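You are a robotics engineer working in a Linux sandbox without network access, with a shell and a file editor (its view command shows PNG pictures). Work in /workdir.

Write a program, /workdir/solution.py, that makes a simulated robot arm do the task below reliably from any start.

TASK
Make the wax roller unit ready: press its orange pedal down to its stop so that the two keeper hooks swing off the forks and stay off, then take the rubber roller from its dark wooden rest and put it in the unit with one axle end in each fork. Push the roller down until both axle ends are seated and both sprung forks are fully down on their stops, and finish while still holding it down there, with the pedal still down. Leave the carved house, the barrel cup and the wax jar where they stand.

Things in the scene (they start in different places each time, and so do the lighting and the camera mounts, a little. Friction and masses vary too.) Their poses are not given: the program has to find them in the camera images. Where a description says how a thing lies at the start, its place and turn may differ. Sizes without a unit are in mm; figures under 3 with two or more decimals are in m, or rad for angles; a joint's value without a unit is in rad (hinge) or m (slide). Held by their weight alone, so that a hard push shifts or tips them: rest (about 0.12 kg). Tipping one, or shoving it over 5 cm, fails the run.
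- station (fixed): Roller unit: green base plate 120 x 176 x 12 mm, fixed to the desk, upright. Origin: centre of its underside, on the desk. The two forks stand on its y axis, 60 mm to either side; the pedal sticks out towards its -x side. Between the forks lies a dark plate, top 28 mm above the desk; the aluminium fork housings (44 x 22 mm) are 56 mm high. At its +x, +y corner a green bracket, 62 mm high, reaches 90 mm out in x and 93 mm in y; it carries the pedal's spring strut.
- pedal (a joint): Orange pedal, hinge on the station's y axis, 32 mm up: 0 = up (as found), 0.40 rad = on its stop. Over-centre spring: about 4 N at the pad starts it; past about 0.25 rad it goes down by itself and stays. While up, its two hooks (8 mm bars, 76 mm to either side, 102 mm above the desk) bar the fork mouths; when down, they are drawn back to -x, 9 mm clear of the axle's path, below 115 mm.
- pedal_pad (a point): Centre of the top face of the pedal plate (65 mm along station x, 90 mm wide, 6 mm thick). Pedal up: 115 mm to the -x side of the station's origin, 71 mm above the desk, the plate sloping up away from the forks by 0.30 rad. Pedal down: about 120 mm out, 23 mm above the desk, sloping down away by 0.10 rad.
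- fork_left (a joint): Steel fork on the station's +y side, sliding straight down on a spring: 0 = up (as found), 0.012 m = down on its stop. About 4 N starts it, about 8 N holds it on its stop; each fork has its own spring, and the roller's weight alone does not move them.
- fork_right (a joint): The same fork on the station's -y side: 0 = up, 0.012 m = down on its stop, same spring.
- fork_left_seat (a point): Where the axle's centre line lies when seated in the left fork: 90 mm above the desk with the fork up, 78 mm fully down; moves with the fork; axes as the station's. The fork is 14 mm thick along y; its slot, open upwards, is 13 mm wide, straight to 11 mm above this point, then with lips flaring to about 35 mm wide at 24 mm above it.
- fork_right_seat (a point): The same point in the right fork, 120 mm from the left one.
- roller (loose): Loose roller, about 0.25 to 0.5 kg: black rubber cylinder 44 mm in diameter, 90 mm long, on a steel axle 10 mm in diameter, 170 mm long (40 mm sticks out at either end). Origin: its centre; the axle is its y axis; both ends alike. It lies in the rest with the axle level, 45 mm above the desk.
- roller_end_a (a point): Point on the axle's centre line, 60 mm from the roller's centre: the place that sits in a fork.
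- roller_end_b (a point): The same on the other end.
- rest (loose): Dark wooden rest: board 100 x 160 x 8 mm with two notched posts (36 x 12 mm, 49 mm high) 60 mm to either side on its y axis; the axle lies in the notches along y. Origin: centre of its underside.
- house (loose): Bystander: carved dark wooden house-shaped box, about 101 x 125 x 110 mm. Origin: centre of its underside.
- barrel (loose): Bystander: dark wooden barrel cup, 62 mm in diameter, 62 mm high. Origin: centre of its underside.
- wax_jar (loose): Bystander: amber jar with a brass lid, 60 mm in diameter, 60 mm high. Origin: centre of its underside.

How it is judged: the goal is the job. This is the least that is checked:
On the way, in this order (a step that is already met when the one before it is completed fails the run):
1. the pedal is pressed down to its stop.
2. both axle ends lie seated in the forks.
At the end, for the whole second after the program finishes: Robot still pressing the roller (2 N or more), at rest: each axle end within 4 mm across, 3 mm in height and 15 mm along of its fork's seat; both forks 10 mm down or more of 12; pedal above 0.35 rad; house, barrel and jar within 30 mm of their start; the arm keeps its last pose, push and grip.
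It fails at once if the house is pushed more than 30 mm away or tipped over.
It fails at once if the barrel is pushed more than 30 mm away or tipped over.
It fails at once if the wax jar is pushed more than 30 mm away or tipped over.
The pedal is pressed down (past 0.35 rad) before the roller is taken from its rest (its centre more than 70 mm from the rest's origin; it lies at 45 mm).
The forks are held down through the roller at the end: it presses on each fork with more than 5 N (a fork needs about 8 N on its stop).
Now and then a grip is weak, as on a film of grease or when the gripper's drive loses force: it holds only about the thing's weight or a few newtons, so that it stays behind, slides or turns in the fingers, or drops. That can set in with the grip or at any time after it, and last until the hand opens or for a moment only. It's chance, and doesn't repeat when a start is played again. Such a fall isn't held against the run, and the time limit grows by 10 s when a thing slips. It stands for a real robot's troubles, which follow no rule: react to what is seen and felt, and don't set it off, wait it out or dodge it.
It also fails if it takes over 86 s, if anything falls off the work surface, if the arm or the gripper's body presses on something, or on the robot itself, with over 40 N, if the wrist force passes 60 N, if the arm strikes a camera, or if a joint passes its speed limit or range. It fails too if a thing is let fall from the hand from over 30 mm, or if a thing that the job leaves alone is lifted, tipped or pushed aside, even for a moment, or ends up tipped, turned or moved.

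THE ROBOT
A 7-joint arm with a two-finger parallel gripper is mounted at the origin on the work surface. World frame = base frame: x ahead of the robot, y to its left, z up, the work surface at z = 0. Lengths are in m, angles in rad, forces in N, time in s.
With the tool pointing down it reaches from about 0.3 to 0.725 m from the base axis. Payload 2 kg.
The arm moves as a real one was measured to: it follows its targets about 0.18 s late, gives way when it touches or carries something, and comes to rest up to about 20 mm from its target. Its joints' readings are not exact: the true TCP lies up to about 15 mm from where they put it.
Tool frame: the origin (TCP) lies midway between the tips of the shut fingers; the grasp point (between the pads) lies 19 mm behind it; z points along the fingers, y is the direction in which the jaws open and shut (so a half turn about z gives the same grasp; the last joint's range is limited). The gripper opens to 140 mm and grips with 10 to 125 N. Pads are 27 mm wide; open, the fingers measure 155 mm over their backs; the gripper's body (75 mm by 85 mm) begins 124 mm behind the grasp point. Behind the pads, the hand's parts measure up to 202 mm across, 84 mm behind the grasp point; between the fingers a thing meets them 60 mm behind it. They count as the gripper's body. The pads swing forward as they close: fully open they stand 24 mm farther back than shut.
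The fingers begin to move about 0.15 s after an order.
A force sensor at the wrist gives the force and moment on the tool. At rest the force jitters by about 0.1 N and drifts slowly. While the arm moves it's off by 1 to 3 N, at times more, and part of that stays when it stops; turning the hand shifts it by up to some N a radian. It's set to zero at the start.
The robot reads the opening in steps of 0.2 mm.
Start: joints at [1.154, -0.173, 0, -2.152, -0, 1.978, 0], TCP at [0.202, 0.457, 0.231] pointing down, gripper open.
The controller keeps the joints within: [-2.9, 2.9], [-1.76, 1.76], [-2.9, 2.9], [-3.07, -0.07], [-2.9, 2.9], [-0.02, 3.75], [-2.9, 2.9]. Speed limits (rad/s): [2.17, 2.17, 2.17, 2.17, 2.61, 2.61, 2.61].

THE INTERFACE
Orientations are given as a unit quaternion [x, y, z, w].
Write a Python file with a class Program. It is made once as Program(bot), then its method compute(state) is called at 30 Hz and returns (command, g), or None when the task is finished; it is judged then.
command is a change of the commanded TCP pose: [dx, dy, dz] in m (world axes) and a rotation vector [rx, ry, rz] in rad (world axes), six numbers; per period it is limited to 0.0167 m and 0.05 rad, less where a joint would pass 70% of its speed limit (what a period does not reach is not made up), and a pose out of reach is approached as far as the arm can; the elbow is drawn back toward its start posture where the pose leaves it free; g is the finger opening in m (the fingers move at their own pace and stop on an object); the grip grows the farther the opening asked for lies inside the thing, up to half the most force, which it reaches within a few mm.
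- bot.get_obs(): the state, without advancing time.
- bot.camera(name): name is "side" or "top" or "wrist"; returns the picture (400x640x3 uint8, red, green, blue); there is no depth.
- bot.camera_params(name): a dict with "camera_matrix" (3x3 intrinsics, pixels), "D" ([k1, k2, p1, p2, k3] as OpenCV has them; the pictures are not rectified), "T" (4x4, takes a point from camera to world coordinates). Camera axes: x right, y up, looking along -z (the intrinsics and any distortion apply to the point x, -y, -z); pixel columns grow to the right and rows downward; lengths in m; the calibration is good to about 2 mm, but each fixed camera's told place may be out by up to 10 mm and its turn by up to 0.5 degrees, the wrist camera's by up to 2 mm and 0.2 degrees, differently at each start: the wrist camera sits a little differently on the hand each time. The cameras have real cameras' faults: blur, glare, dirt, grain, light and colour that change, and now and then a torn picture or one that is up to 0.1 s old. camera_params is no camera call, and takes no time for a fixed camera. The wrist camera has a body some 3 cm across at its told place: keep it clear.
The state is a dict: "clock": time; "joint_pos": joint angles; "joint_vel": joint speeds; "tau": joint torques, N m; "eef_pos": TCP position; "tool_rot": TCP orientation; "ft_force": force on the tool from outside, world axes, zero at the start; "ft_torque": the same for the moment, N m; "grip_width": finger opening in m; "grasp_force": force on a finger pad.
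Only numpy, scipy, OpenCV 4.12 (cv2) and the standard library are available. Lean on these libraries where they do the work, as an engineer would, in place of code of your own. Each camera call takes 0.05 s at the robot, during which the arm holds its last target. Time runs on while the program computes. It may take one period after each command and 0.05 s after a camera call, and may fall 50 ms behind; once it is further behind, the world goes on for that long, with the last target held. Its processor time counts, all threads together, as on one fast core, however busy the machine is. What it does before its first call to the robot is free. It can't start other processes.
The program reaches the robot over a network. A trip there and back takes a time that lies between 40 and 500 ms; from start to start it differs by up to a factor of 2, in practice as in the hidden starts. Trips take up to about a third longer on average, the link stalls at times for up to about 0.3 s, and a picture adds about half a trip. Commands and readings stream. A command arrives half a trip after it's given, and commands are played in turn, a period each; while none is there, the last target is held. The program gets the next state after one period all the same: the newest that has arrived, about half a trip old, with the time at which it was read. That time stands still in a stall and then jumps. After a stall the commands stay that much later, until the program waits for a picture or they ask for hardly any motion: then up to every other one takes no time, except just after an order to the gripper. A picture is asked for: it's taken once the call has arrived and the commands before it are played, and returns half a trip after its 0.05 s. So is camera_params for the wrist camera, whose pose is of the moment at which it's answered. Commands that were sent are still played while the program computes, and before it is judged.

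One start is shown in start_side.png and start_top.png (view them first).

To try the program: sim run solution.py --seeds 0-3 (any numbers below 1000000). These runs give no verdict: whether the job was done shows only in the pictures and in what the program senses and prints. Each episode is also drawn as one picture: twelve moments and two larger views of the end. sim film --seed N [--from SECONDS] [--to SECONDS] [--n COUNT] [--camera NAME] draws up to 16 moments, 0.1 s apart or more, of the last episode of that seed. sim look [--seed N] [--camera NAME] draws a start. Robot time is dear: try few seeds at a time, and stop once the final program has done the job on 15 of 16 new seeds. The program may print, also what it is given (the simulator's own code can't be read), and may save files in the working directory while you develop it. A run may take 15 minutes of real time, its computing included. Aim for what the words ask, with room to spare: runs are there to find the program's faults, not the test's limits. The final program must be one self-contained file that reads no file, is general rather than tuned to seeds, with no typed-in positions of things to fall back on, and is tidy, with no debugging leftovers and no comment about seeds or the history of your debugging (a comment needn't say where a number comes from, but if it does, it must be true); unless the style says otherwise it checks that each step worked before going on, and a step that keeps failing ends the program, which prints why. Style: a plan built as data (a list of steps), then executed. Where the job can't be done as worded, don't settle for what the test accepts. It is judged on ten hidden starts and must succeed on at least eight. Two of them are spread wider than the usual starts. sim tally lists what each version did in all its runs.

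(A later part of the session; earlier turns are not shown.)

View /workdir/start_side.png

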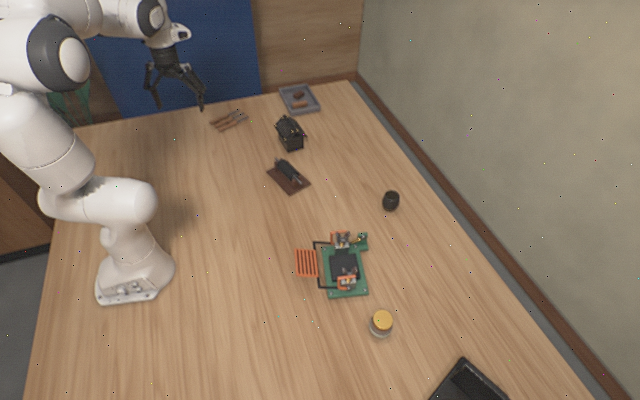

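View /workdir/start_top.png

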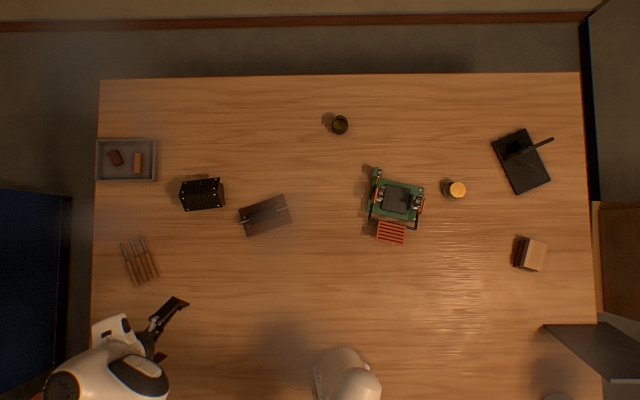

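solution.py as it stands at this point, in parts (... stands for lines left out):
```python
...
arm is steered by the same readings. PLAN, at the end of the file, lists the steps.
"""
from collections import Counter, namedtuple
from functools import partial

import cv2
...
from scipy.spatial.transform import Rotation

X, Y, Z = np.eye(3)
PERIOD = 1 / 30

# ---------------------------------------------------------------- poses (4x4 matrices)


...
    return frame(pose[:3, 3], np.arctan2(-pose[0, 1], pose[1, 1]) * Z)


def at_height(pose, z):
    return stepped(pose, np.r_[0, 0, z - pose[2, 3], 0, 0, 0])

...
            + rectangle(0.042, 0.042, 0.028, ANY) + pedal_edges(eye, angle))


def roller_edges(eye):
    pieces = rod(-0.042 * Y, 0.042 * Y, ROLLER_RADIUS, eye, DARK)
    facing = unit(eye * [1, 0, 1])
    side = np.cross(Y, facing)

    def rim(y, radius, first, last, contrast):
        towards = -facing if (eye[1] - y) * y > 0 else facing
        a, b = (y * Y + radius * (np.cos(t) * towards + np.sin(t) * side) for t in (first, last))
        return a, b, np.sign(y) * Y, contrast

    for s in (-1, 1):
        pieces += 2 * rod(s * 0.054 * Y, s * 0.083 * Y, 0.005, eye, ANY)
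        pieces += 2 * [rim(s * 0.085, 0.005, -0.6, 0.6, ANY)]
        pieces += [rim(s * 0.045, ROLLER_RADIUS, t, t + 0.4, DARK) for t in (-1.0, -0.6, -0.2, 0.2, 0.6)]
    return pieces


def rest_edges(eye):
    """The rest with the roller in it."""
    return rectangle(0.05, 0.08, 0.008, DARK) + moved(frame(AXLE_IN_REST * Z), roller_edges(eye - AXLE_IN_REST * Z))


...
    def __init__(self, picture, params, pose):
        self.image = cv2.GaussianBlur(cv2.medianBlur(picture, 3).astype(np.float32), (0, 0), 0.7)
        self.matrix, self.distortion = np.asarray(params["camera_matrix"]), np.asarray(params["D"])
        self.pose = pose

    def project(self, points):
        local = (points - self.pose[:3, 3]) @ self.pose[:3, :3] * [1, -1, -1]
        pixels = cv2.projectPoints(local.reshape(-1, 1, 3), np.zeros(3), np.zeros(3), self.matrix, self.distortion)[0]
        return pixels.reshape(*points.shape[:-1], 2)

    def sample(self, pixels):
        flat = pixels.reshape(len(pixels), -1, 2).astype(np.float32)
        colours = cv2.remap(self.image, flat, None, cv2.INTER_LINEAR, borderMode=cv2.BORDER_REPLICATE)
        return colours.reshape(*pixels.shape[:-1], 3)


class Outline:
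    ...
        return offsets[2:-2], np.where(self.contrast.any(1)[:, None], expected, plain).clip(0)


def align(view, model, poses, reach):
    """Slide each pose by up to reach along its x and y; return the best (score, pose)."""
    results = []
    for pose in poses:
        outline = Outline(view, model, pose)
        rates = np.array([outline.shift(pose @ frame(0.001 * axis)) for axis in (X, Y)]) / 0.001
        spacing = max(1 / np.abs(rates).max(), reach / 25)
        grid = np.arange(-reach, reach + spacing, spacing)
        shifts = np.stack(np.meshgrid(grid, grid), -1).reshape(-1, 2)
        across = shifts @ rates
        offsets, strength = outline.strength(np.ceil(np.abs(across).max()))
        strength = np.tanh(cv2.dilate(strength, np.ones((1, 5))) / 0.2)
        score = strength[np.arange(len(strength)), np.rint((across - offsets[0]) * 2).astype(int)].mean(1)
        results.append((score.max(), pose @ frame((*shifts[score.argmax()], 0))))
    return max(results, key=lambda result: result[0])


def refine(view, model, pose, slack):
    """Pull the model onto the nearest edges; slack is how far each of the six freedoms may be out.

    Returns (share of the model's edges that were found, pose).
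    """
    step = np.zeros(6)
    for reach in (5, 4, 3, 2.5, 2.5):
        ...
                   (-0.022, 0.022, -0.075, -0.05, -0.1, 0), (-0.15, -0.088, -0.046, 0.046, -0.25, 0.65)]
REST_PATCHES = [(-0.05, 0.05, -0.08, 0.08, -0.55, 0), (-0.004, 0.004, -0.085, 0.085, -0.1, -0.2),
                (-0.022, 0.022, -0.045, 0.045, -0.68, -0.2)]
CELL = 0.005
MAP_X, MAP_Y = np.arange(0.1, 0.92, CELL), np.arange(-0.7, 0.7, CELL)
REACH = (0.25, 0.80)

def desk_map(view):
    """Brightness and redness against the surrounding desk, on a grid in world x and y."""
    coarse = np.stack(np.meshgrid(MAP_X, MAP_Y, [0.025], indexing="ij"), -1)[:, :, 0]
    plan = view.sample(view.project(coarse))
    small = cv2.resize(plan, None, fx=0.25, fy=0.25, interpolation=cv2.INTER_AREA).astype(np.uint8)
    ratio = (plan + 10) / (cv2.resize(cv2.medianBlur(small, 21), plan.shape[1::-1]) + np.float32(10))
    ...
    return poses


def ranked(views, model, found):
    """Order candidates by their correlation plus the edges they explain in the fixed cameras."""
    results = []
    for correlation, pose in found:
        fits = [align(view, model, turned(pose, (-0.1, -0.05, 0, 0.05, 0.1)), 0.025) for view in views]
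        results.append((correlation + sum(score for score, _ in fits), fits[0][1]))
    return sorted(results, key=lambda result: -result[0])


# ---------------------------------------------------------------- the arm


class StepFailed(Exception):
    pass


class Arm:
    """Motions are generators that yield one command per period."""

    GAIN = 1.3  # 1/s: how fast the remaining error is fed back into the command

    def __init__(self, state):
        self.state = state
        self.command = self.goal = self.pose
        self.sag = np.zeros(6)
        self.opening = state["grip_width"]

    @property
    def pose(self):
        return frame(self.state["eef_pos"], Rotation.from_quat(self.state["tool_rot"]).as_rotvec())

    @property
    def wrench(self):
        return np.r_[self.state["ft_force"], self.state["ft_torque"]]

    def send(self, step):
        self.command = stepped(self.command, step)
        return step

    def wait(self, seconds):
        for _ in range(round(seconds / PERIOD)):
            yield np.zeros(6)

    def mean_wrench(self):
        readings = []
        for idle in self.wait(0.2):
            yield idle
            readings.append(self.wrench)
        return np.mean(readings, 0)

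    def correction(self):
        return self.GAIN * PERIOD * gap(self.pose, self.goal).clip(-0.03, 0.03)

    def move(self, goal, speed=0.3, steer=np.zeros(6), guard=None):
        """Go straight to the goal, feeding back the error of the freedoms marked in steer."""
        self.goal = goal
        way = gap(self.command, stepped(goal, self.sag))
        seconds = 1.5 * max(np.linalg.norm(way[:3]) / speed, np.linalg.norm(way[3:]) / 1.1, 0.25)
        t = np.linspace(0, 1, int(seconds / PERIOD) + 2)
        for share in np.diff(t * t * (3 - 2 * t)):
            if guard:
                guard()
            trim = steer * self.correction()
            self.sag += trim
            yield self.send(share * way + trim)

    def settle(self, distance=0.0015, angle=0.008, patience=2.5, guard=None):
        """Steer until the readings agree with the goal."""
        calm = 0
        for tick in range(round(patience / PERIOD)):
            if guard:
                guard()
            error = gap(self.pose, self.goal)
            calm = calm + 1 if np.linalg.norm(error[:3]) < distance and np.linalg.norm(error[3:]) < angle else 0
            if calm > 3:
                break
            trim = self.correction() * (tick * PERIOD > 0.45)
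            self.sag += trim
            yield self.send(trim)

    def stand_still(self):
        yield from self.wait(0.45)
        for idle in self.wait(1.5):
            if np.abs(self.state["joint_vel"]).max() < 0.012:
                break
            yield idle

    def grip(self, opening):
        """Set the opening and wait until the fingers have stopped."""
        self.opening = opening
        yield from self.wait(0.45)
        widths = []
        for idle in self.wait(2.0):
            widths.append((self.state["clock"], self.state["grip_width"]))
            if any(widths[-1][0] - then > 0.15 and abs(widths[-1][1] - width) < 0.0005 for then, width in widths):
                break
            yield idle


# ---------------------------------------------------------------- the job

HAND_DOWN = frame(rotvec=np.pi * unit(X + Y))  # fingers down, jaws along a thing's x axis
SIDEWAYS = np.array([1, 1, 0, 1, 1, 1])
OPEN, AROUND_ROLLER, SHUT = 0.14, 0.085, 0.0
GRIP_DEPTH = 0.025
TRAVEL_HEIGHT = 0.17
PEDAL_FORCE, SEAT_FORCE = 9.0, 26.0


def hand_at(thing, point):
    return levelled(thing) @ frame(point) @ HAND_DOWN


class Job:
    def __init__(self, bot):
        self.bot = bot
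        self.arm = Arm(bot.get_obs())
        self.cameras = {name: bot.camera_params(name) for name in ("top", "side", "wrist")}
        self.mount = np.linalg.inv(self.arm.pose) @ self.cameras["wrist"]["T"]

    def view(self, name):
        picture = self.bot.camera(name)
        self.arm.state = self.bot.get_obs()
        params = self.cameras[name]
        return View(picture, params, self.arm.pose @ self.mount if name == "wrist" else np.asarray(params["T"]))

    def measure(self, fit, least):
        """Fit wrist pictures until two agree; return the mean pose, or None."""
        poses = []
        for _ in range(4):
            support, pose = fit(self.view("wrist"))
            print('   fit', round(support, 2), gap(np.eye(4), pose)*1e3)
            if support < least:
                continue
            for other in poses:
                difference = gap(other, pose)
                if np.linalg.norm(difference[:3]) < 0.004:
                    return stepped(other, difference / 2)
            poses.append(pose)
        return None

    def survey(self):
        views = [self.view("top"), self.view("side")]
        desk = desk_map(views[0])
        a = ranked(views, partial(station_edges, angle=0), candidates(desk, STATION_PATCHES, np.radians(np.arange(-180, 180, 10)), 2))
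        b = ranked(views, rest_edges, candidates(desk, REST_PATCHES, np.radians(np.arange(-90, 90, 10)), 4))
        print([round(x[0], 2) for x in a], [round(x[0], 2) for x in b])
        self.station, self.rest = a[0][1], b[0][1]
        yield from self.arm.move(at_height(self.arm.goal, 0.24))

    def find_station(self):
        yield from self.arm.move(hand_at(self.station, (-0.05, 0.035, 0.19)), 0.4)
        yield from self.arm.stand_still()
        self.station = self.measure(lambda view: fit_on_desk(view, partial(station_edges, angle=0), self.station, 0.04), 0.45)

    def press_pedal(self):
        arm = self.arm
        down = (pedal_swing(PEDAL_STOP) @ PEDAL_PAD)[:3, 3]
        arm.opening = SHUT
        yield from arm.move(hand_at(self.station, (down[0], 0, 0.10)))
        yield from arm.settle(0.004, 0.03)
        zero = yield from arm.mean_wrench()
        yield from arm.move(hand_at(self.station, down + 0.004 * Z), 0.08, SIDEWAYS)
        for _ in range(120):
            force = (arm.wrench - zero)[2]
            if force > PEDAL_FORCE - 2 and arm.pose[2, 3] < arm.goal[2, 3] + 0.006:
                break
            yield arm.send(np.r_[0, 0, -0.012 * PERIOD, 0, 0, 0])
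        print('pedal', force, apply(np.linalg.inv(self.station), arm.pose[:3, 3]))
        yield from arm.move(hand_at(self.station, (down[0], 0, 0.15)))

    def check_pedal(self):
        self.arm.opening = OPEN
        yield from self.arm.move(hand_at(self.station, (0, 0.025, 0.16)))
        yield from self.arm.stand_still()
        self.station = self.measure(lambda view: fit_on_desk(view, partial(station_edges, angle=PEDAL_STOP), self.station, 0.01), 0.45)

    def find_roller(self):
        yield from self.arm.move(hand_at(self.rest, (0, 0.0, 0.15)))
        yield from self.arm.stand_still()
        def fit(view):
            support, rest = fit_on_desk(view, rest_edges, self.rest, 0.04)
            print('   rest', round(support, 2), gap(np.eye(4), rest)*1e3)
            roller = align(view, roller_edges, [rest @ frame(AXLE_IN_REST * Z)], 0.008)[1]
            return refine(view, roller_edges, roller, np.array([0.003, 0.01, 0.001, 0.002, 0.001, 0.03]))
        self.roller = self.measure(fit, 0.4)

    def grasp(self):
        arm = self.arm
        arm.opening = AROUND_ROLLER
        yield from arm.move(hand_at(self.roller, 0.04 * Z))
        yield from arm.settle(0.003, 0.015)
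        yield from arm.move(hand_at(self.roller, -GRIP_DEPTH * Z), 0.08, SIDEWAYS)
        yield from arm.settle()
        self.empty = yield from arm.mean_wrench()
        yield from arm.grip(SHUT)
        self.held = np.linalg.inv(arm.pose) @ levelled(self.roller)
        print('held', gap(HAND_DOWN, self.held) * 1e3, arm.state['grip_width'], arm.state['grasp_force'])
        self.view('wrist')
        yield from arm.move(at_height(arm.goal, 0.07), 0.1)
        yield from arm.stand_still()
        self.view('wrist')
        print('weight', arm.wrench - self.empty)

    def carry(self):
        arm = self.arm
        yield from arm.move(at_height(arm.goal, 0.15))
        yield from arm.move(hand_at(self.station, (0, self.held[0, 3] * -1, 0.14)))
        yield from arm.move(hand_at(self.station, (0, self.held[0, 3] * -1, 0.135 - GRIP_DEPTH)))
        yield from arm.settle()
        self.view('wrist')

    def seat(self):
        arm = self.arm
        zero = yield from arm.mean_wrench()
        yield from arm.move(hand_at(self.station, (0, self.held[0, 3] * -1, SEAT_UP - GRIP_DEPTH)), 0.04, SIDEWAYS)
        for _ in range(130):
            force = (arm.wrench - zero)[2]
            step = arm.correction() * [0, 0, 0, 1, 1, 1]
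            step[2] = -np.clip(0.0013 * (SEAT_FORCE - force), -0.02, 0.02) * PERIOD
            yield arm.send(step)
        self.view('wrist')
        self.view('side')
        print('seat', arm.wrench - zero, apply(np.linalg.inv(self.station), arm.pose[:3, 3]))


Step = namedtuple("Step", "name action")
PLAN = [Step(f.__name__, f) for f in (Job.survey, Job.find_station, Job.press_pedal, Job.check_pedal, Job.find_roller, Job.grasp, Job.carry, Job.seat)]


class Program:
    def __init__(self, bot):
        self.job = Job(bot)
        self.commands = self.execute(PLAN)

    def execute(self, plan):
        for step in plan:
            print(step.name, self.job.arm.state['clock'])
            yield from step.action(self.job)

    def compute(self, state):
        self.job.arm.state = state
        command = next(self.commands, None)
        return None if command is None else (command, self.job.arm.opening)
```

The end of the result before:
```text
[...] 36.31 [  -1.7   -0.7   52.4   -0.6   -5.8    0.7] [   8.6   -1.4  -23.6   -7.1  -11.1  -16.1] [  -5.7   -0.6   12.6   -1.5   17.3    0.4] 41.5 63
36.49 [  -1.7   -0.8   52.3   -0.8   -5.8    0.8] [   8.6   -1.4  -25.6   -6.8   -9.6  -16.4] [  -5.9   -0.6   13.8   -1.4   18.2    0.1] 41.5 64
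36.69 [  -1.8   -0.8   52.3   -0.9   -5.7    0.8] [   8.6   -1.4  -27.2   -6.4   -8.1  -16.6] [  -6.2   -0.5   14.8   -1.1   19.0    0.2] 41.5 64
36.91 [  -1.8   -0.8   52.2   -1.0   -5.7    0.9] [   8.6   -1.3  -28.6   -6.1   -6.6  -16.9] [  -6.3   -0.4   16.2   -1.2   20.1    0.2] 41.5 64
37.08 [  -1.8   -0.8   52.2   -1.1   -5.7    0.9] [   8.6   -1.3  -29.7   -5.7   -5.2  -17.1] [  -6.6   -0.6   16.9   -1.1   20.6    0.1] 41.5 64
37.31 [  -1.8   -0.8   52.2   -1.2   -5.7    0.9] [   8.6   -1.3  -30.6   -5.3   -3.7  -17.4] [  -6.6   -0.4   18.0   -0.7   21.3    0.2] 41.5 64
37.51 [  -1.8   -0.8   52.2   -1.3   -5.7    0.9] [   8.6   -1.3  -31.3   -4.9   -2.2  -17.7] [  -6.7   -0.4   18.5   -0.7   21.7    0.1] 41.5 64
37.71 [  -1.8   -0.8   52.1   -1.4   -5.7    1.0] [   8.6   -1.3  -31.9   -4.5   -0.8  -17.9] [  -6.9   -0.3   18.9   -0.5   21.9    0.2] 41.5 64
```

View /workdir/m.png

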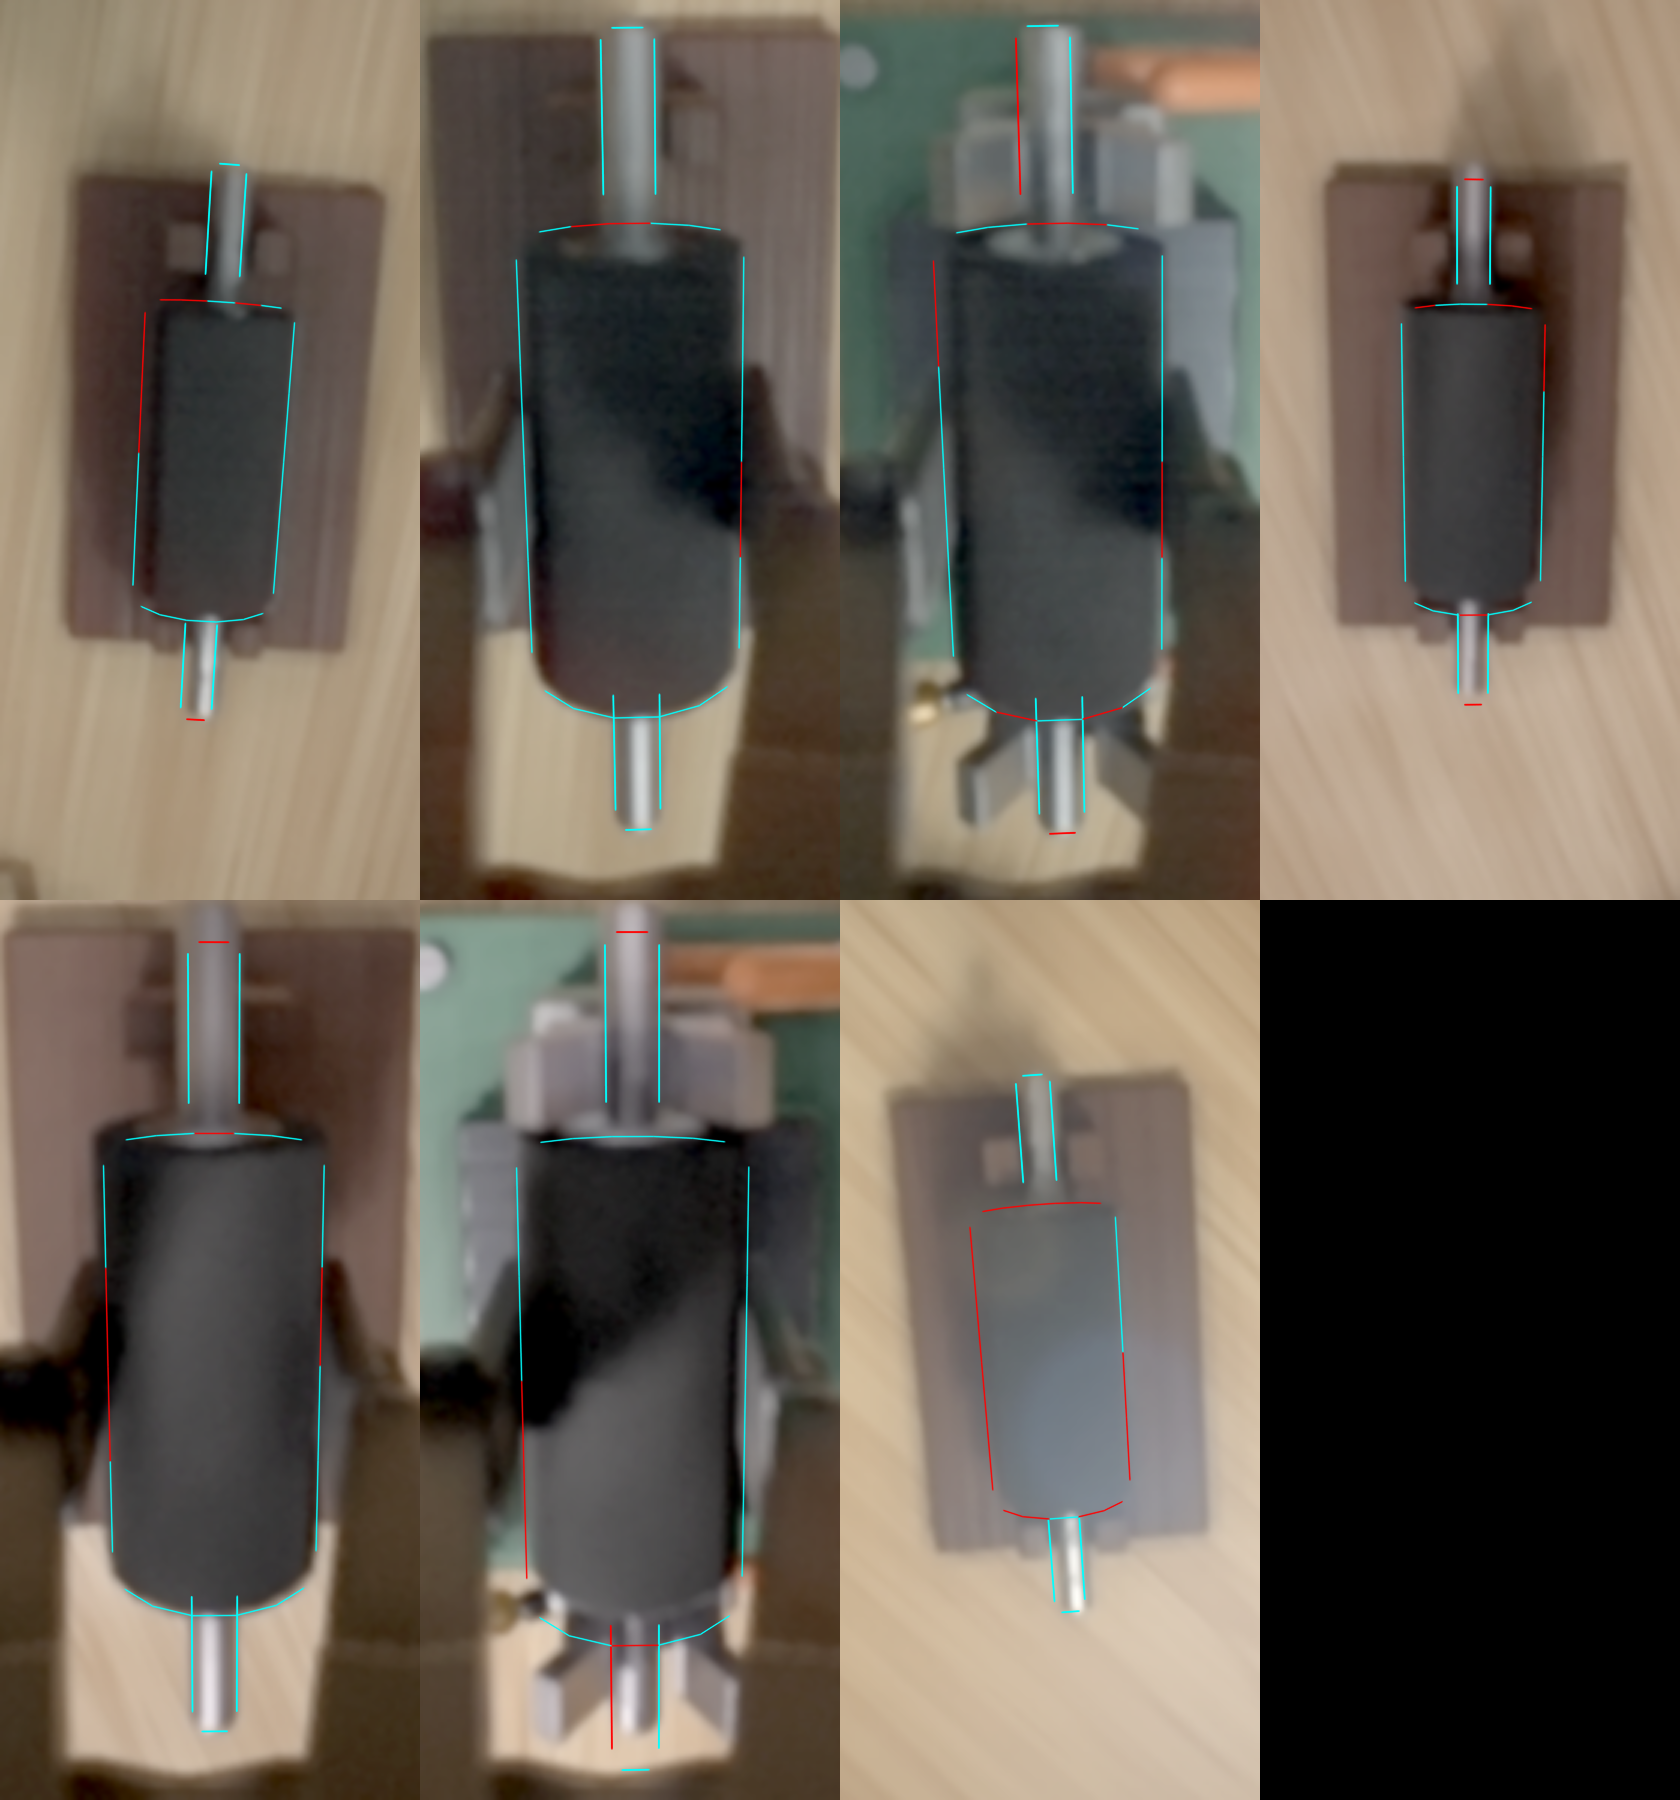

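```bash
cd /workdir; python3 - <<'E'
s=open('solution.py').read()
def sub(a,b,new):
    global s
    i=s.index(a); j=s.index(b,i) if b else len(s); s=s[:i]+new+s[j:]
sub("def at_height","# ------",'''def unrolled(pose):
    """The pose with the same origin and y axis whose x axis is level."""
    return levelled(pose) @ frame(rotvec=np.arcsin(pose[2, 1]) * X)


def at_height(pose, z):
    return frame((z - pose[2, 3]) * Z) @ pose


''')
sub("def roller_edges","def rest_edges",'''def roller_edges(eye):
    pieces = rod(-0.042 * Y, 0.042 * Y, ROLLER_RADIUS, eye, DARK)
    facing = unit(eye * [1, 0, 1])
    side = np.cross(Y, facing)

    def arc(y, radius, towards, middle, contrast):
        a, b = (y * Y + radius * (np.cos(t) * towards + np.sin(t) * side) for t in (middle - 0.2, middle + 0.2))
        return a, b, np.sign(y) * Y, contrast

    for s in (-1, 1):
        face_shows = s * eye[1] > 0.045
        rim, hub = (-facing, 0.014) if face_shows else (facing, ROLLER_RADIUS)
        pieces += [arc(s * 0.045, ROLLER_RADIUS, rim, middle, DARK) for middle in (-0.9, -0.5, 0.5, 0.9)]
        pieces += 3 * [arc(s * 0.045, hub, facing, 0, DARK)]
        pieces += 2 * rod(s * 0.058 * Y, s * 0.083 * Y, 0.005, eye, ANY)
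        pieces += 3 * [arc(s * 0.085, 0.005, -facing if s * eye[1] > 0.085 else facing, 0, ANY)]
    return pieces


''')
s=s.replace('''        self.pose = pose

    def project''','''        self.pose = pose

    @cached_property
    def gradients(self):
        """For each kind of contrast, its change over two pixels to the right and downward."""
        smooth = cv2.GaussianBlur(self.image, (0, 0), 1.0)
        level = cv2.blur(self.image, (21, 21)) + 12
        slopes = [cv2.Sobel(smooth, -1, dx, 1 - dx, scale=0.25) / level for dx in (1, 0)]
        return {kind: np.dstack([slope @ np.float32(DARK if kind == ANY else kind) for slope in slopes])
                for kind in (DARK, GREEN, ORANGE, ANY)}

    def project''')
s=s.replace("import partial","import cached_property, partial")
sub("def align","def refine",'''def align(view, model, poses, reach):
    """Slide each pose by up to reach along its x and y; return the best (edge score, pose)."""
    results = []
    for pose in poses:
        outline = Outline(view, model, pose)
        rates = np.stack([view.project(apply(pose, outline.middle + 0.001 * axis)) - outline.pixels
                          for axis in (X, Y)], 1) / 0.001
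        grid = np.linspace(-reach, reach, 2 * int(np.ceil(reach * np.abs(rates).max() / 2)) + 1)
        shifts = np.stack(np.meshgrid(grid, grid), -1).reshape(-1, 2)
        pixels = np.float32(shifts) @ np.float32(rates) + np.float32(outline.pixels[:, None])
        score = np.zeros(len(shifts))
        for kind, gradient in view.gradients.items():
            chosen = (outline.contrast == kind).all(1)
            if chosen.any():
                slopes = cv2.remap(gradient, pixels[chosen], None, cv2.INTER_LINEAR)
                across = (slopes @ np.float32(outline.normal[chosen, :, None]))[..., 0]
                score += np.tanh((np.abs(across) if kind == ANY else across.clip(0)) / 0.15).sum(0)
        results.append((score.max() / len(pixels), pose @ frame((*shifts[score.argmax()], 0))))
    return max(results, key=first)


''')
s=s.replace('PERIOD = 1 / 30\n','PERIOD = 1 / 30\nfirst = itemgetter(0)\n').replace("import cached_property, partial\n","import cached_property, partial\nfrom operator import itemgetter\n")
sub("ON_DESK =","# ------",'''def fit_upright(view, model, guess, reach):
    """Fit a thing that stands on the desk."""
    pose = align(view, model, turned(guess, np.linspace(-0.15, 0.15, 7)), reach)[1]
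    return refine(view, model, pose, np.array([0.02, 0.02, 0.01, 0.006, 0.006, 0.1]))


def along_sight(view, pose, rise):
    """The pose moved along the camera's line of sight until it is higher by rise."""
    sight = view.pose[:3, 3] - pose[:3, 3]
    return frame(sight * rise / sight[2]) @ pose


def roller_likeness(view, pose):
    """From 0 to 1: how clearly the picture has dark rubber and two brighter axle ends there."""
    def brightness(xs, ys, z):
        points = np.stack(np.meshgrid(xs, ys, [z]), -1)[:, :, 0]
        return view.sample(view.project(apply(pose, points))).mean(2) + 5

    rubber = np.percentile(brightness(np.linspace(-0.014, 0.014, 5), np.linspace(-0.035, 0.035, 8), 0.01), 80)
    ends = [np.median(brightness((-0.002, 0, 0.002), s * np.linspace(0.062, 0.08, 5), 0).max(1)) for s in (-1, 1)]
    return np.clip(2 * (min(ends) / rubber - 1), 0, 1)


def fit_roller(view, guess, rises, pitches, reach):
    """Fit the roller alone, at an unknown height and slope."""
    fits = []
    for pitch in pitches:
        poses = [along_sight(view, guess, rise) @ frame(rotvec=pitch * X) for rise in rises]
        fits.append(align(view, roller_edges, poses, reach))
    fits = [refine(view, roller_edges, pose, np.array([0.005, 0.01, 0.01, 0.08, 0.001, 0.05]))
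            for _, pose in sorted(fits, key=first)[-3:]]
    support, pose = max(fits, key=first)
    return support * (1 + roller_likeness(view, pose)) / 2, pose


''')
s=s.replace('CELL = 0.005','ROLLER_PATCHES = [(-0.005, 0.005, -0.085, 0.085, 0, -0.2), (-0.022, 0.022, -0.045, 0.045, -0.7, -0.2)]\nHALF_TURN = np.radians(np.arange(-90, 90, 10))\nCELL = 0.005')
s=s.replace("    coarse = np.stack","    grid = np.stack").replace("view.project(coarse)","view.project(grid)")
sub("def ranked",None,'''def ranked(views, model, found):
    """Candidate poses, best first, by their correlation plus the edges they explain in the views."""
    results = []
    for correlation, pose in found:
        fits = [align(view, model, turned(pose, (-0.1, -0.05, 0, 0.05, 0.1)), 0.025) for view in views]
        results.append((correlation + sum(map(first, fits)), fits[0][1]))
    return [pose for _, pose in sorted(results, key=first, reverse=True)]


def search_roller(view, dark_places):
    """The best (support, pose) for a roller anywhere in a wrist picture.

    It shows as a dark patch on the desk; on the dark places only its edges give it away.
    """
    starts = [align(view, roller_edges, turned(pose, (-0.16, -0.08, 0, 0.08, 0.16)), 0.02)
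              for _, pose in candidates(desk_map(view), ROLLER_PATCHES, HALF_TURN, 8)
              for pose in [at_height(pose, 0.025)]]
    for place in dark_places:
        starts += [align(view, roller_edges, turned(place, yaws), 0.07)
                   for yaws in np.radians(np.arange(-90, 90, 6)).reshape(5, -1)]
    starts.sort(key=lambda start: start[0] * (1 + roller_likeness(view, start[1])))
    return max((fit_roller(view, pose, np.array([0.025, 0.05, 0.075, 0.1]) - pose[2, 3], (-0.3, 0, 0.3), 0.012)
                for _, pose in starts[-4:]), key=first)


# ---------------------------------------------------------------- the arm

EVERY_WAY, SIDEWAYS = np.ones(6), np.array([1, 1, 0, 1, 1, 1])


class StepFailed(Exception):
    """A step's check failed. resume names the step to go on with, if not the plan's usual one."""

    def __init__(self, reason, resume=None):
        super().__init__(reason)
        self.resume = resume


class Arm:
    """Motions are generators that yield one command per period."""

    GAIN = 1.3  # 1/s: how fast the remaining error is fed back into the command
    DELAY = 0.45  # until a command shows in the readings
    KNOCK = 20.0  # a force that no free motion should meet

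    def __init__(self, state):
        self.state = state
        self.command = self.goal = self.pose
        self.trim = np.zeros(6)  # by how much the command must lead the goal for the arm to get there
        self.opening = state["grip_width"]

    @property
    def pose(self):
        return frame(self.state["eef_pos"], Rotation.from_quat(self.state["tool_rot"]).as_rotvec())

    @property
    def wrench(self):
        return np.r_[self.state["ft_force"], self.state["ft_torque"]]

    def send(self, step):
        self.command = stepped(self.command, step)
        return step

    def wait(self, seconds):
        for _ in range(round(seconds / PERIOD)):
            yield np.zeros(6)

    def mean_wrench(self):
        readings = []
        for idle in self.wait(0.2):
            yield idle
            readings.append(self.wrench)
        return np.mean(readings, 0)

    def correction(self, steer):
        step = steer * self.GAIN * PERIOD * gap(self.pose, self.goal).clip(-0.03, 0.03)
        bounded = np.clip(self.trim + step, -0.05, 0.05)
        step, self.trim = bounded - self.trim, bounded
        return step

    def move(self, goal, speed=0.3, steer=0, until=None):
        """Go straight to the goal, feeding back the freedoms marked in steer; True if until() ended it."""
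        self.goal = goal
        limit = self.KNOCK + np.linalg.norm(self.wrench[:3])
        way = gap(self.command, stepped(goal, self.trim))
        seconds = 1.5 * max(np.linalg.norm(way[:3]) / speed, np.linalg.norm(way[3:]) / 1.1, 0.25)
        t = np.linspace(0, 1, int(seconds / PERIOD) + 2)
        for share in np.diff(t * t * (3 - 2 * t)):
            if until and until():
                return True
            if np.linalg.norm(self.wrench[:3]) > limit and way[2] < 0.01:
                raise StepFailed("the hand ran into something")
            yield self.send(share * way + self.correction(steer))
        return False

    def rise(self, height):
        if self.pose[2, 3] < height - 0.015:
            yield from self.move(at_height(self.goal, height))

    def settle(self, distance, angle, steer=EVERY_WAY, until=None):
        """Steer until the readings agree with the goal in the marked freedoms."""
        calm = 0
        for tick in range(round(3.0 / PERIOD)):
            error = steer * gap(self.pose, self.goal)
            calm = calm + 1 if np.linalg.norm(error[:3]) < distance and np.linalg.norm(error[3:]) < angle else 0
            if tick * PERIOD < self.DELAY:
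                yield np.zeros(6)
            elif calm > 3 or until and until():
                return
            else:
                yield self.send(self.correction(steer))
        if np.linalg.norm(error[:3]) > distance + 0.004:
            raise StepFailed("the arm does not get to its goal")

    def stand_still(self):
        yield from self.wait(self.DELAY)
        for idle in self.wait(1.5):
            if np.abs(self.state["joint_vel"]).max() < 0.012:
                return
            yield idle

    def grip(self, opening):
        """Set the opening and wait until the fingers have stopped."""
        self.opening = opening
        yield from self.wait(self.DELAY + 0.15)
        history = []
        for idle in self.wait(2.0):
            now, width = self.state["clock"], self.state["grip_width"]
            stopped = any(now - then > 0.12 and abs(width - before) < 0.0005 for then, before in history)
            if stopped and (abs(width - opening) < 0.005 or self.state["grasp_force"] > 1):
                return
            history.append((now, width))
            yield idle


# ---------------------------------------------------------------- the job

HAND_DOWN = frame(rotvec=np.pi * unit(X + Y))  # fingers down, jaws opening along a thing's x axis
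OPEN, AROUND_ROLLER, SHUT = 0.14, 0.075, 0.0
GRIP_DEPTH = 0.025  # fingertips below the axle
CLEAR_HEIGHT = 0.15  # fingertips, and a roller between them, pass over everything
LOAD_SAG = 0.012  # the arm gives way by about this much under the roller
SENSOR_LEVER = 0.30  # from the gripped axle up to the point that the sensor's moments refer to
FORK_SPAN = 0.12
PEDAL_FORCE = 8.0
SEAT_FORCE, FORK_FORCE = 28.0, 10.5  # the push on both forks together, and the least on each
STATION_SUPPORT, REST_SUPPORT, ROLLER_SUPPORT = 0.45, 0.45, 0.45  # least share of edges found


def hand_at(thing, point):
    return levelled(thing) @ frame(point) @ HAND_DOWN


def handy(pose):
    """A roller's or rest's pose, turned end for end if that keeps the last joint off its limit."""
    heading = np.arctan2(-pose[0, 1], pose[1, 1]) - np.arctan2(pose[1, 3], pose[0, 3])
    return pose if np.cos(heading + np.radians(28)) > 0 else pose @ frame(rotvec=np.pi * Z)


class Job:
    """What is known about the scene, and the actions that the plan's steps name."""

    def __init__(self, bot):
        self.bot = bot
        self.arm = Arm(bot.get_obs())
        self.home = self.arm.pose
        self.cameras = {name: bot.camera_params(name) for name in ("top", "side", "wrist")}
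        self.mount = np.linalg.inv(self.arm.pose) @ self.cameras["wrist"]["T"]
        self.station_guesses, self.rest_guesses = [], []
        self.station = self.rest = self.roller = None
        self.held = None  # the roller's pose in the tool frame
        self.unloaded = None  # the wrench with the roller hanging freely in the hand

    # ---- sensing

    def view(self, name):
        picture = self.bot.camera(name)
        self.arm.state = self.bot.get_obs()
        params = self.cameras[name]
        return View(picture, params, self.arm.pose @ self.mount if name == "wrist" else np.asarray(params["T"]))

    def measure(self, fit, least_support, tolerance=0.004):
        """Fit wrist pictures until two agree; return their mean pose, or None."""
        poses = []
        for attempt in range(4):
            support, pose = fit(self.view("wrist"))
            if support >= least_support:
                for other in poses:
                    difference = gap(other, pose)
                    if np.linalg.norm(difference[:3]) < tolerance:
                        return stepped(other, difference / 2)
                poses.append(pose)
            elif attempt >= 1 and not poses:
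                break
        return None

    def look_from(self, hand):
        yield from self.arm.rise(CLEAR_HEIGHT)
        self.arm.opening = OPEN
        yield from self.arm.move(hand, 0.35)
        yield from self.arm.stand_still()

    def pedal_is_down(self, view):
        down, up = (align(view, partial(pedal_edges, angle=angle), [self.station], 0.003)[0]
                    for angle in (PEDAL_STOP, 0))
        return down > up

    def dropped(self):
        return self.arm.state["grip_width"] < 0.033

    def check_held(self):
        if self.dropped():
            self.roller = unrolled(self.arm.pose @ self.held)
            self.arm.goal = hand_at(self.roller, self.arm.pose[2, 3] * Z - self.roller[2, 3] * Z)
            raise StepFailed("the roller is not in the hand", "search for the roller")

    def watch_grip(self):
        """Look at the roller in the hand; if it has clearly moved, note its new pose and return True."""
        def fit(view):
            expected = self.arm.pose @ self.held
            staying = refine(view, roller_edges, expected, np.array([0.002, 0.002, 0.003, 0.015, 0.001, 0.01]))
            moved_to = fit_roller(view, expected, (-0.02, -0.01, 0, 0.01), (-0.3, -0.15, 0, 0.15, 0.3), 0.012)
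            pose = moved_to[1] if moved_to[0] > staying[0] + 0.12 else expected
            return max(staying[0], moved_to[0]), np.linalg.inv(self.arm.pose) @ pose

        def differs(held):
            change = gap(self.held, held)
            return np.linalg.norm(change[:3]) > 0.005 or abs(change[4]) > 0.08

        if not differs(fit(self.view("wrist"))[1]):
            return False
        held = self.measure(fit, ROLLER_SUPPORT, 0.008)
        self.check_held()
        if held is None or not differs(held):
            return False
        self.held = frame(held[:3, 3] * [1, 0, 1], gap(self.square_grip(), held)[4] * Y) @ self.square_grip(0)
        return True

    @staticmethod
    def square_grip(depth=GRIP_DEPTH):
        """The pose in the tool frame of a roller gripped level and in its middle."""
        return np.linalg.inv(HAND_DOWN) @ frame(depth * Z)

    def hand_for_axle(self, height):
        """The hand pose that puts the held roller level over the forks, its axle at the given height."""
        return levelled(self.station) @ frame(height * Z) @ np.linalg.inv(self.held)

    def axle_height(self):
        return (self.arm.pose @ self.held)[2, 3] - self.station[2, 3]

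    def fork_loads(self, wrench):
        """The force in the station's axes, and the load on the left and the right fork."""
        axes = levelled(self.station)[:3, :3]
        force, moment = (wrench - self.unloaded).reshape(2, 3) @ axes
        lever = (self.station[:3, 3] - self.arm.pose[:3, 3]) @ axes * Y - SENSOR_LEVER * Z
        tipping = (moment - np.cross(lever, force))[0]
        return force, force[2] / 2 + np.array([1, -1]) * tipping / FORK_SPAN

    # ---- steps

    def survey(self):
        if self.arm.goal is not self.home:
            yield from self.look_from(self.home)
        views = [self.view("top"), self.view("side")]
        desk = desk_map(views[0])
        stations = candidates(desk, STATION_PATCHES, np.r_[HALF_TURN, HALF_TURN + np.pi], 2)
        self.station_guesses = ranked(views, partial(station_edges, angle=0), stations)
        self.rest_guesses = ranked(views, rest_edges, candidates(desk, REST_PATCHES, HALF_TURN, 4))

    def find_station(self):
        guess = self.station_guesses[0]
        for point in ((-0.05, 0.035, 0.19), (0, 0.07, 0.21)):
            yield from self.look_from(hand_at(guess, point))
            self.station = self.measure(partial(fit_upright, model=partial(station_edges, angle=0),
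                                                guess=guess, reach=0.045), STATION_SUPPORT)
            if self.station is not None:
                return
        raise StepFailed("the unit is not where the fixed cameras suggest")

    def press_pedal(self):
        arm = self.arm
        pad = (pedal_swing(PEDAL_STOP) @ PEDAL_PAD)[:3, 3]
        yield from arm.rise(CLEAR_HEIGHT)
        arm.opening = SHUT
        yield from arm.move(hand_at(self.station, (pad[0], 0, 0.11)))
        yield from arm.settle(0.006, 0.04, SIDEWAYS)
        free = yield from arm.mean_wrench()

        def resists():
            return (arm.wrench - free)[2] > PEDAL_FORCE and arm.pose[2, 3] - self.station[2, 3] < pad[2] + 0.008

        yield from arm.move(hand_at(self.station, pad), 0.08, SIDEWAYS, resists)
        for _ in range(round(3.0 / PERIOD)):
            if resists():
                break
            yield arm.send(np.r_[-0.015 * PERIOD * Z, 0, 0, 0])
        on_stop = resists() and arm.pose[2, 3] - self.station[2, 3] > pad[2] - 0.01
        yield from arm.move(hand_at(self.station, (pad[0], 0, CLEAR_HEIGHT)))
        if not on_stop:
            raise StepFailed("the pedal's stop was not felt")

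    def check_pedal(self):
        """Also measures the unit again, from close to the pose in which the roller will go in."""
        self.arm.opening = OPEN
        yield from self.arm.move(hand_at(self.station, (0, 0.025, 0.16)))
        yield from self.arm.stand_still()
        if not any(self.pedal_is_down(self.view("wrist")) for _ in range(2)):
            raise StepFailed("the pedal is still up")
        station = self.measure(partial(fit_upright, model=partial(station_edges, angle=PEDAL_STOP),
                                       guess=self.station, reach=0.01), STATION_SUPPORT)
        if station is not None:
            self.station = station

    def roller_in_rest(self, guess):
        def fit(view):
            support, pose = fit_upright(view, rest_edges, guess, 0.045)
            return support * (roller_likeness(view, pose @ frame(AXLE_IN_REST * Z)) > 0.2), pose

        guess = handy(guess)
        yield from self.look_from(hand_at(guess, (0, 0.01, 0.16)))
        rest = self.measure(fit, REST_SUPPORT)
        if rest is not None:
            self.rest, self.roller = rest, levelled(rest) @ frame(AXLE_IN_REST * Z)
        return rest is not None

    def find_roller(self):
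        for guess in self.rest_guesses:
            if (yield from self.roller_in_rest(guess)):
                return
        raise StepFailed("no rest with a roller in it was seen")

    def grasp(self):
        arm = self.arm
        depth = np.clip(self.roller[2, 3] - self.station[2, 3] - 0.005, 0.012, GRIP_DEPTH)
        slope = np.clip(np.arcsin(self.roller[2, 1]), -0.3, 0.3)
        grip = levelled(self.roller) @ frame(rotvec=slope * X) @ np.linalg.inv(self.square_grip(depth))
        arm.opening = AROUND_ROLLER
        yield from arm.move(grip @ frame(-(depth + 0.045) * Z))
        yield from arm.settle(0.004, 0.03, SIDEWAYS)
        free = yield from arm.mean_wrench()

        def touches():
            return (arm.wrench - free)[2] > 6

        if not (yield from arm.move(grip, 0.08, SIDEWAYS, touches)):
            yield from arm.settle(0.0025, 0.012, until=touches)
        if touches():
            yield from arm.move(frame(0.004 * Z) @ arm.pose)
            yield from arm.stand_still()
        if arm.pose[2, 3] > self.roller[2, 3] - 0.004:
            raise StepFailed("something is in the way of the fingers")
        self.unloaded = yield from arm.mean_wrench()
        yield from arm.grip(SHUT)
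        self.held = np.linalg.inv(arm.pose) @ self.roller
        self.held[1, 3] = 0
        self.check_held()

    def lift(self):
        """Lift a little; unless the roller comes along unmoved, put it back and let go."""
        arm = self.arm
        start = arm.goal
        arm.trim[2] += LOAD_SAG
        yield from arm.move(frame(0.025 * Z) @ start, 0.08)
        yield from arm.stand_still()
        self.check_held()
        weight = (self.unloaded - (yield from arm.mean_wrench()))[2]
        if weight > 1.2 and not self.watch_grip():
            return
        yield from arm.move(start, 0.04, until=lambda: (arm.wrench - self.unloaded)[2] > 2)
        yield from arm.stand_still()
        yield from arm.grip(AROUND_ROLLER)
        raise StepFailed("the roller slipped as it was lifted")

    def carry(self):
        arm = self.arm
        over = at_height(self.hand_for_axle(0), self.station[2, 3] + CLEAR_HEIGHT - 0.005)
        yield from arm.move(at_height(arm.goal, over[2, 3]), 0.25, until=self.dropped)
        self.check_held()
        yield from arm.move(over, 0.25, until=self.dropped)
        self.check_held()
        yield from arm.stand_still()
        self.check_held()
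        self.watch_grip()

    def lower(self):
        arm = self.arm
        yield from arm.move(self.hand_for_axle(SEAT_UP + 0.045), 0.06, SIDEWAYS, self.dropped)
        yield from arm.settle(0.002, 0.012, SIDEWAYS, self.dropped)
        self.check_held()
        self.unloaded = yield from arm.mean_wrench()
        yield from arm.move(self.hand_for_axle(SEAT_UP), 0.045, SIDEWAYS,
                            lambda: self.dropped() or (arm.wrench - self.unloaded)[2] > 6)
        self.check_held()

    def push(self):
        """Push with a set force, giving way sideways and evening out the load on the two forks."""
        arm = self.arm
        axes = levelled(self.station)[:3, :3]
        steady = 0
        for _ in range(round(10 / PERIOD)):
            force, forks = self.fork_loads(arm.wrench)
            self.check_held()
            if self.axle_height() < SEAT_DOWN - 0.009:
                raise StepFailed("the fingers slide down the roller")
            if force[2] > 0.8 * SEAT_FORCE and self.axle_height() > SEAT_DOWN + 0.014:
                yield from self.back_out()
                raise StepFailed("the axle did not go into the slots", "lower it into the forks")
            steady = steady + 1 if force[2] > SEAT_FORCE - 2.5 and forks.min() > FORK_FORCE + 0.5 else 0
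            if steady * PERIOD > 0.3:
                return
            velocity = np.clip(0.0018 * (force - SEAT_FORCE * Z), -0.022, 0.022)
            turning = np.clip(0.004 * (forks[0] - forks[1]), -0.06, 0.06) * X
            yield arm.send(PERIOD * np.r_[axes @ velocity, axes @ turning])
        raise StepFailed("the forks do not take the push")

    def back_out(self):
        yield from self.arm.move(self.hand_for_axle(SEAT_UP + 0.065), 0.1, until=self.dropped)
        yield from self.arm.stand_still()
        self.check_held()
        self.watch_grip()

    def confirm(self):
        if not any(self.pedal_is_down(self.view("wrist")) for _ in range(3)):
            raise StepFailed("the pedal has come up again", END)
        _, forks = self.fork_loads((yield from self.arm.mean_wrench()))
        if forks.min() < FORK_FORCE or abs(self.axle_height() - SEAT_DOWN) > 0.014:
            raise StepFailed("the forks are not held on their stops")
        print(f"Seated: {forks[0]:.1f} N and {forks[1]:.1f} N on the forks, axle {1000 * self.axle_height():.0f} mm up")

    # ---- steps that only run after a failure

    def regrip(self):
        """Ease off, leave the roller lying in the forks and take it again squarely."""
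        arm = self.arm
        for _ in range(round(2.0 / PERIOD)):
            if self.fork_loads(arm.wrench)[0][2] < 10:
                break
            yield arm.send(np.r_[0.03 * PERIOD * Z, 0, 0, 0])
        yield from arm.grip(AROUND_ROLLER)
        arm.trim[2] = 0
        self.held = self.square_grip()
        yield from arm.move(self.hand_for_axle(SEAT_UP), 0.08)
        yield from arm.settle(0.0025, 0.012)
        yield from self.close_on_seated()

    def close_on_seated(self):
        self.unloaded = yield from self.arm.mean_wrench()
        yield from self.arm.grip(SHUT)
        self.check_held()

    def search(self):
        """Find the roller after a slip: near where it was last, else where the top camera suggests."""
        self.arm.trim[2] = 0
        if not self.dropped():
            yield from self.arm.grip(AROUND_ROLLER)
        if (yield from self.search_near(self.roller)):
            return
        yield from self.look_from(self.home)
        view = self.view("top")
        found = [(score, at_height(pose, ROLLER_RADIUS))
                 for score, pose in candidates(desk_map(view), ROLLER_PATCHES, HALF_TURN, 5)]
        for place in ranked([view], roller_edges, found)[:2]:
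            if (yield from self.search_near(place)):
                return
        raise StepFailed("the roller is nowhere to be seen")

    def search_near(self, place):
        spot = place[:3, 3] * [1, 1, 0]
        spot *= min(1, 0.66 / np.linalg.norm(spot))
        yield from self.look_from(hand_at(frame(spot) @ frame(rotvec=gap(np.eye(4), self.station)[5] * Z), (0, 0.04, 0.24)))
        in_rest, in_forks = self.rest @ frame(AXLE_IN_REST * Z), self.station @ frame(SEAT_UP * Z)
        dark_places = [at_height(levelled(pose), self.station[2, 3] + height)
                       for pose, height in ((self.rest, 0.04), (self.station, 0.075))
                       if np.linalg.norm((pose[:3, 3] - spot)[:2]) < 0.22]
        support, roller = search_roller(self.view("wrist"), dark_places)
        if support < 0.8 * ROLLER_SUPPORT:
            return False
        if lies_as(roller, in_rest) and (yield from self.roller_in_rest(self.rest)):
            return True
        roller = handy(unrolled(roller))
        yield from self.look_from(hand_at(at_height(roller, self.station[2, 3]), (0, 0, 0.16)))
        guess = levelled(roller)
        roller = self.measure(lambda view: fit_roller(view, guess, (-0.02, 0, 0.02), np.linspace(-0.5, 0.5, 7), 0.02),
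                              ROLLER_SUPPORT, 0.008)
        if roller is None:
            return False
        if lies_as(roller, in_forks):
            roller = levelled(in_forks) @ frame(np.clip(apply(np.linalg.inv(in_forks), roller[:3, 3])[1], -0.008, 0.008) * Y)
        elif roller[2, 3] < self.station[2, 3] + ROLLER_RADIUS:
            roller = at_height(roller, self.station[2, 3] + ROLLER_RADIUS)
        self.roller = unrolled(roller)
        return True


def lies_as(roller, place):
    """Whether the roller lies at the place, either way round."""
    x, y, z = np.abs(apply(np.linalg.inv(place), roller[:3, 3]))
    return x < 0.008 and y < 0.015 and z < 0.02 and abs(roller[:3, 1] @ place[:3, 1]) > np.cos(0.2)


# ---------------------------------------------------------------- the plan

END = "end"
Step = namedtuple("Step", "name action then otherwise tries")
PLAN = [
    Step("survey the desk", Job.survey, "find the unit", "survey the desk", 2),
    Step("find the unit", Job.find_station, "press the pedal", "survey the desk", 3),
    Step("press the pedal", Job.press_pedal, "check the pedal", "press the pedal", 3),
    Step("check the pedal", Job.check_pedal, "find the roller", "press the pedal", 3),
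    Step("find the roller", Job.find_roller, "grasp the roller", "find the roller", 2),
    Step("grasp the roller", Job.grasp, "lift the roller", "search for the roller", 4),
    Step("lift the roller", Job.lift, "carry it to the unit", "search for the roller", 4),
    Step("carry it to the unit", Job.carry, "lower it into the forks", "carry it to the unit", 4),
    Step("lower it into the forks", Job.lower, "push the forks down", "carry it to the unit", 4),
    Step("push the forks down", Job.push, "confirm the hold", "grip again in the forks", 5),
    Step("confirm the hold", Job.confirm, END, "grip again in the forks", 4),
    Step("grip again in the forks", Job.regrip, "push the forks down", "search for the roller", 3),
    Step("search for the roller", Job.search, "grasp the roller", "search for the roller", 2),
]


def execute(plan, job):
    """Run the plan from its first step; a step that has failed as often as it may ends the run."""
    steps, failures = {step.name: step for step in plan}, Counter()
    name = plan[0].name
    while name != END:
        step = steps[name]
        print(f"{job.arm.state['clock']:5.1f} s: {name}")
        try:
            yield from step.action(job)
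            name = step.then
        except StepFailed as failure:
            failures[name] += 1
            print(f"Failed to {name}: {failure}")
            name = failure.resume or step.otherwise
            if name == END or failures[step.name] >= step.tries:
                print(f"Giving up, the job is not done: {failure}")
                return


class Program:
    def __init__(self, bot):
        self.job = Job(bot)
        self.commands = execute(PLAN, self.job)

    def compute(self, state):
        self.job.arm.state = state
        command = next(self.commands, None)
        return None if command is None else (command, self.job.arm.opening)
''')
open('solution.py','w').write(s)
E
cat >> dev/wrap.txt <<'E'
def _spy(f,nm):
    def g(*a,**k):
        r=f(*a,**k); print('      ',nm,round(r[0],2),(gap(np.eye(4),r[1])*1e3).round()); return r
    return g
fit_upright=_spy(fit_upright,'up'); fit_roller=_spy(fit_roller,'ro')
E
cat > dev/t4.py <<'E'
from dr import *
import solution
for t in (427281,454781,442217):
    d=load(t)
    for i,model,k in ((2,partial(station_edges,angle=0),'station'),(4,partial(station_edges,angle=.4),'station'),(6,rest_edges,'rest')):
        v=view(d,i); t0=time.time(); s,r=fit_upright(v,model,d['shots'][i][k],.045); print(t,k,round(s,2),gap(np.eye(4),r)*1e3,round(time.time()-t0,2),[round(align(v, partial(pedal_edges, angle=a), [r], 0.003)[0],2) for a in (0,.4)])
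    print(' like',roller_likeness(v,r@frame(.045*Z)))
    t0=time.time(); s,p=search_roller(v,[at_height(levelled(r),.045)@frame((.02,.02,0))]); print(' search',round(s,2),gap(r@frame(.045*Z),p)*1e3,time.time()-t0)
    if t==442217: continue
    for i in range(8,12):
        v=view(d,i); T=tool(d['shots'][i]['st']); N=T@Job.square_grip();t0=time.time()
        a=refine(v, roller_edges, N, np.array([0.002, 0.002, 0.003, 0.015, 0.001, 0.01]))
        b=fit_roller(v, N, (-0.02, -0.01, 0, 0.01), (-0.3, -0.15, 0, 0.15, 0.3), 0.012)
        print('  ',i,*[(round(float(s),2),gap(np.eye(4),np.linalg.inv(N)@P)*1e3) for s,P in (a,b)],round(time.time()-t0,2))
E
cd dev; python3 t4.py
```

```text
427281 station 0.78 [610.5 268.    8.3  -0.7  -6.4 256.2] 0.08 [np.float64(0.87), np.float64(0.45)]
427281 station 0.63 [611.5 267.5   7.2   0.7  -7.3 256.6] 0.07 [np.float64(0.23), np.float64(0.67)]
427281 rest 0.59 [516.  -24.9   6.6  -3.5   2.4 107.1] 0.06 [np.float64(0.07), np.float64(0.06)]
 like 1.0
 search 0.69 [ 0.1  0.3 -0.9  0.4 -2.6 -0.8] 0.728935956954956
   8 (0.69, array([  0.2,   2.9,  -5.7,  -8.8,  -0. , -22.9])) (0.72, array([ 1.8,  2.8, -5.6,  0.7,  0. , 15.3])) 0.11
   9 (0.84, array([ 1.1,  2.2, -4.7, -3.4,  0. ,  4.2])) (0.84, array([ 1.1,  2.3, -5.1, -0.8,  0. ,  4.9])) 0.12
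   10 (0.73, array([ 1.4,  1.6, -4.4, 15.3, -0. , 11.8])) (0.7, array([  1.5,   1.7,  -3.9, -38.7,   0. ,   8.9])) 0.11
   11 (0.7, array([ 1.7,  1.5, -3.4, -7.6,  0. , 14.5])) (0.65, array([  1.7,   1.6,  -3.4, -25.5,   0. ,  15.2])) 0.11
454781 station 0.67 [497.8 197.9   9.9  -2.7  -6.2  36.4] 0.07 [np.float64(0.74), np.float64(0.49)]
454781 station 0.68 [498.  199.    6.   -5.5  -4.6  33.2] 0.07 [np.float64(0.3), np.float64(0.73)]
454781 rest 0.73 [ 450.5 -157.5    3.9   -0.5   -6.4 -362.9] 0.06 [np.float64(0.07), np.float64(0.05)]
 like 1.0
 search 0.71 [ -1.3   0.9  -0.9  35.8  -6.8 -24.9] 0.7075939178466797
   8 (0.67, array([ -0.3,  -0.1,  -1.3, -18.5,   0. ,   2.7])) (0.67, array([ -0.4,  -0.2,  -1. , -22.2,   0. ,   2.9])) 0.12
   9 (0.73, array([-0.5, -0.3, -1.1,  0.3,  0. , -2.5])) (0.73, array([-0.5, -0.3, -1.2,  1.2,  0. , -2.8])) 0.12
   10 (0.62, array([-0.4, -1.2, -0.4, 19. , -0. ,  4.6])) (0.68, array([ -1. ,   6.8, -12.9, 237.5,   2.1, -13.6])) 0.11
   11 (0.46, array([-0.5,  0.8, -3.6, 10.7, -0. ,  3.4])) (0.61, array([ 0.9, -0.9,  8.5, 37.8, -0. , 19.6])) 0.12
442217 station 0.83 [ 667.4 -156.8    8.1   -3.3   -4.7 -258.2] 0.07 [np.float64(0.77), np.float64(0.37)]
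442217 station 0.69 [ 668.1 -156.1    6.    -9.1   -4.5 -258.7] 0.07 [np.float64(0.24), np.float64(0.7)]
442217 rest 0.47 [ 504.1   91.8    5.3   -0.6    2.  -727.9] 0.05 [np.float64(0.06), np.float64(0.05)]
 like 0.8344922
 search 0.51 [ -36.4  -38.4  -19.7   26.9    0.1 1606.5] 0.7364850044250488
```

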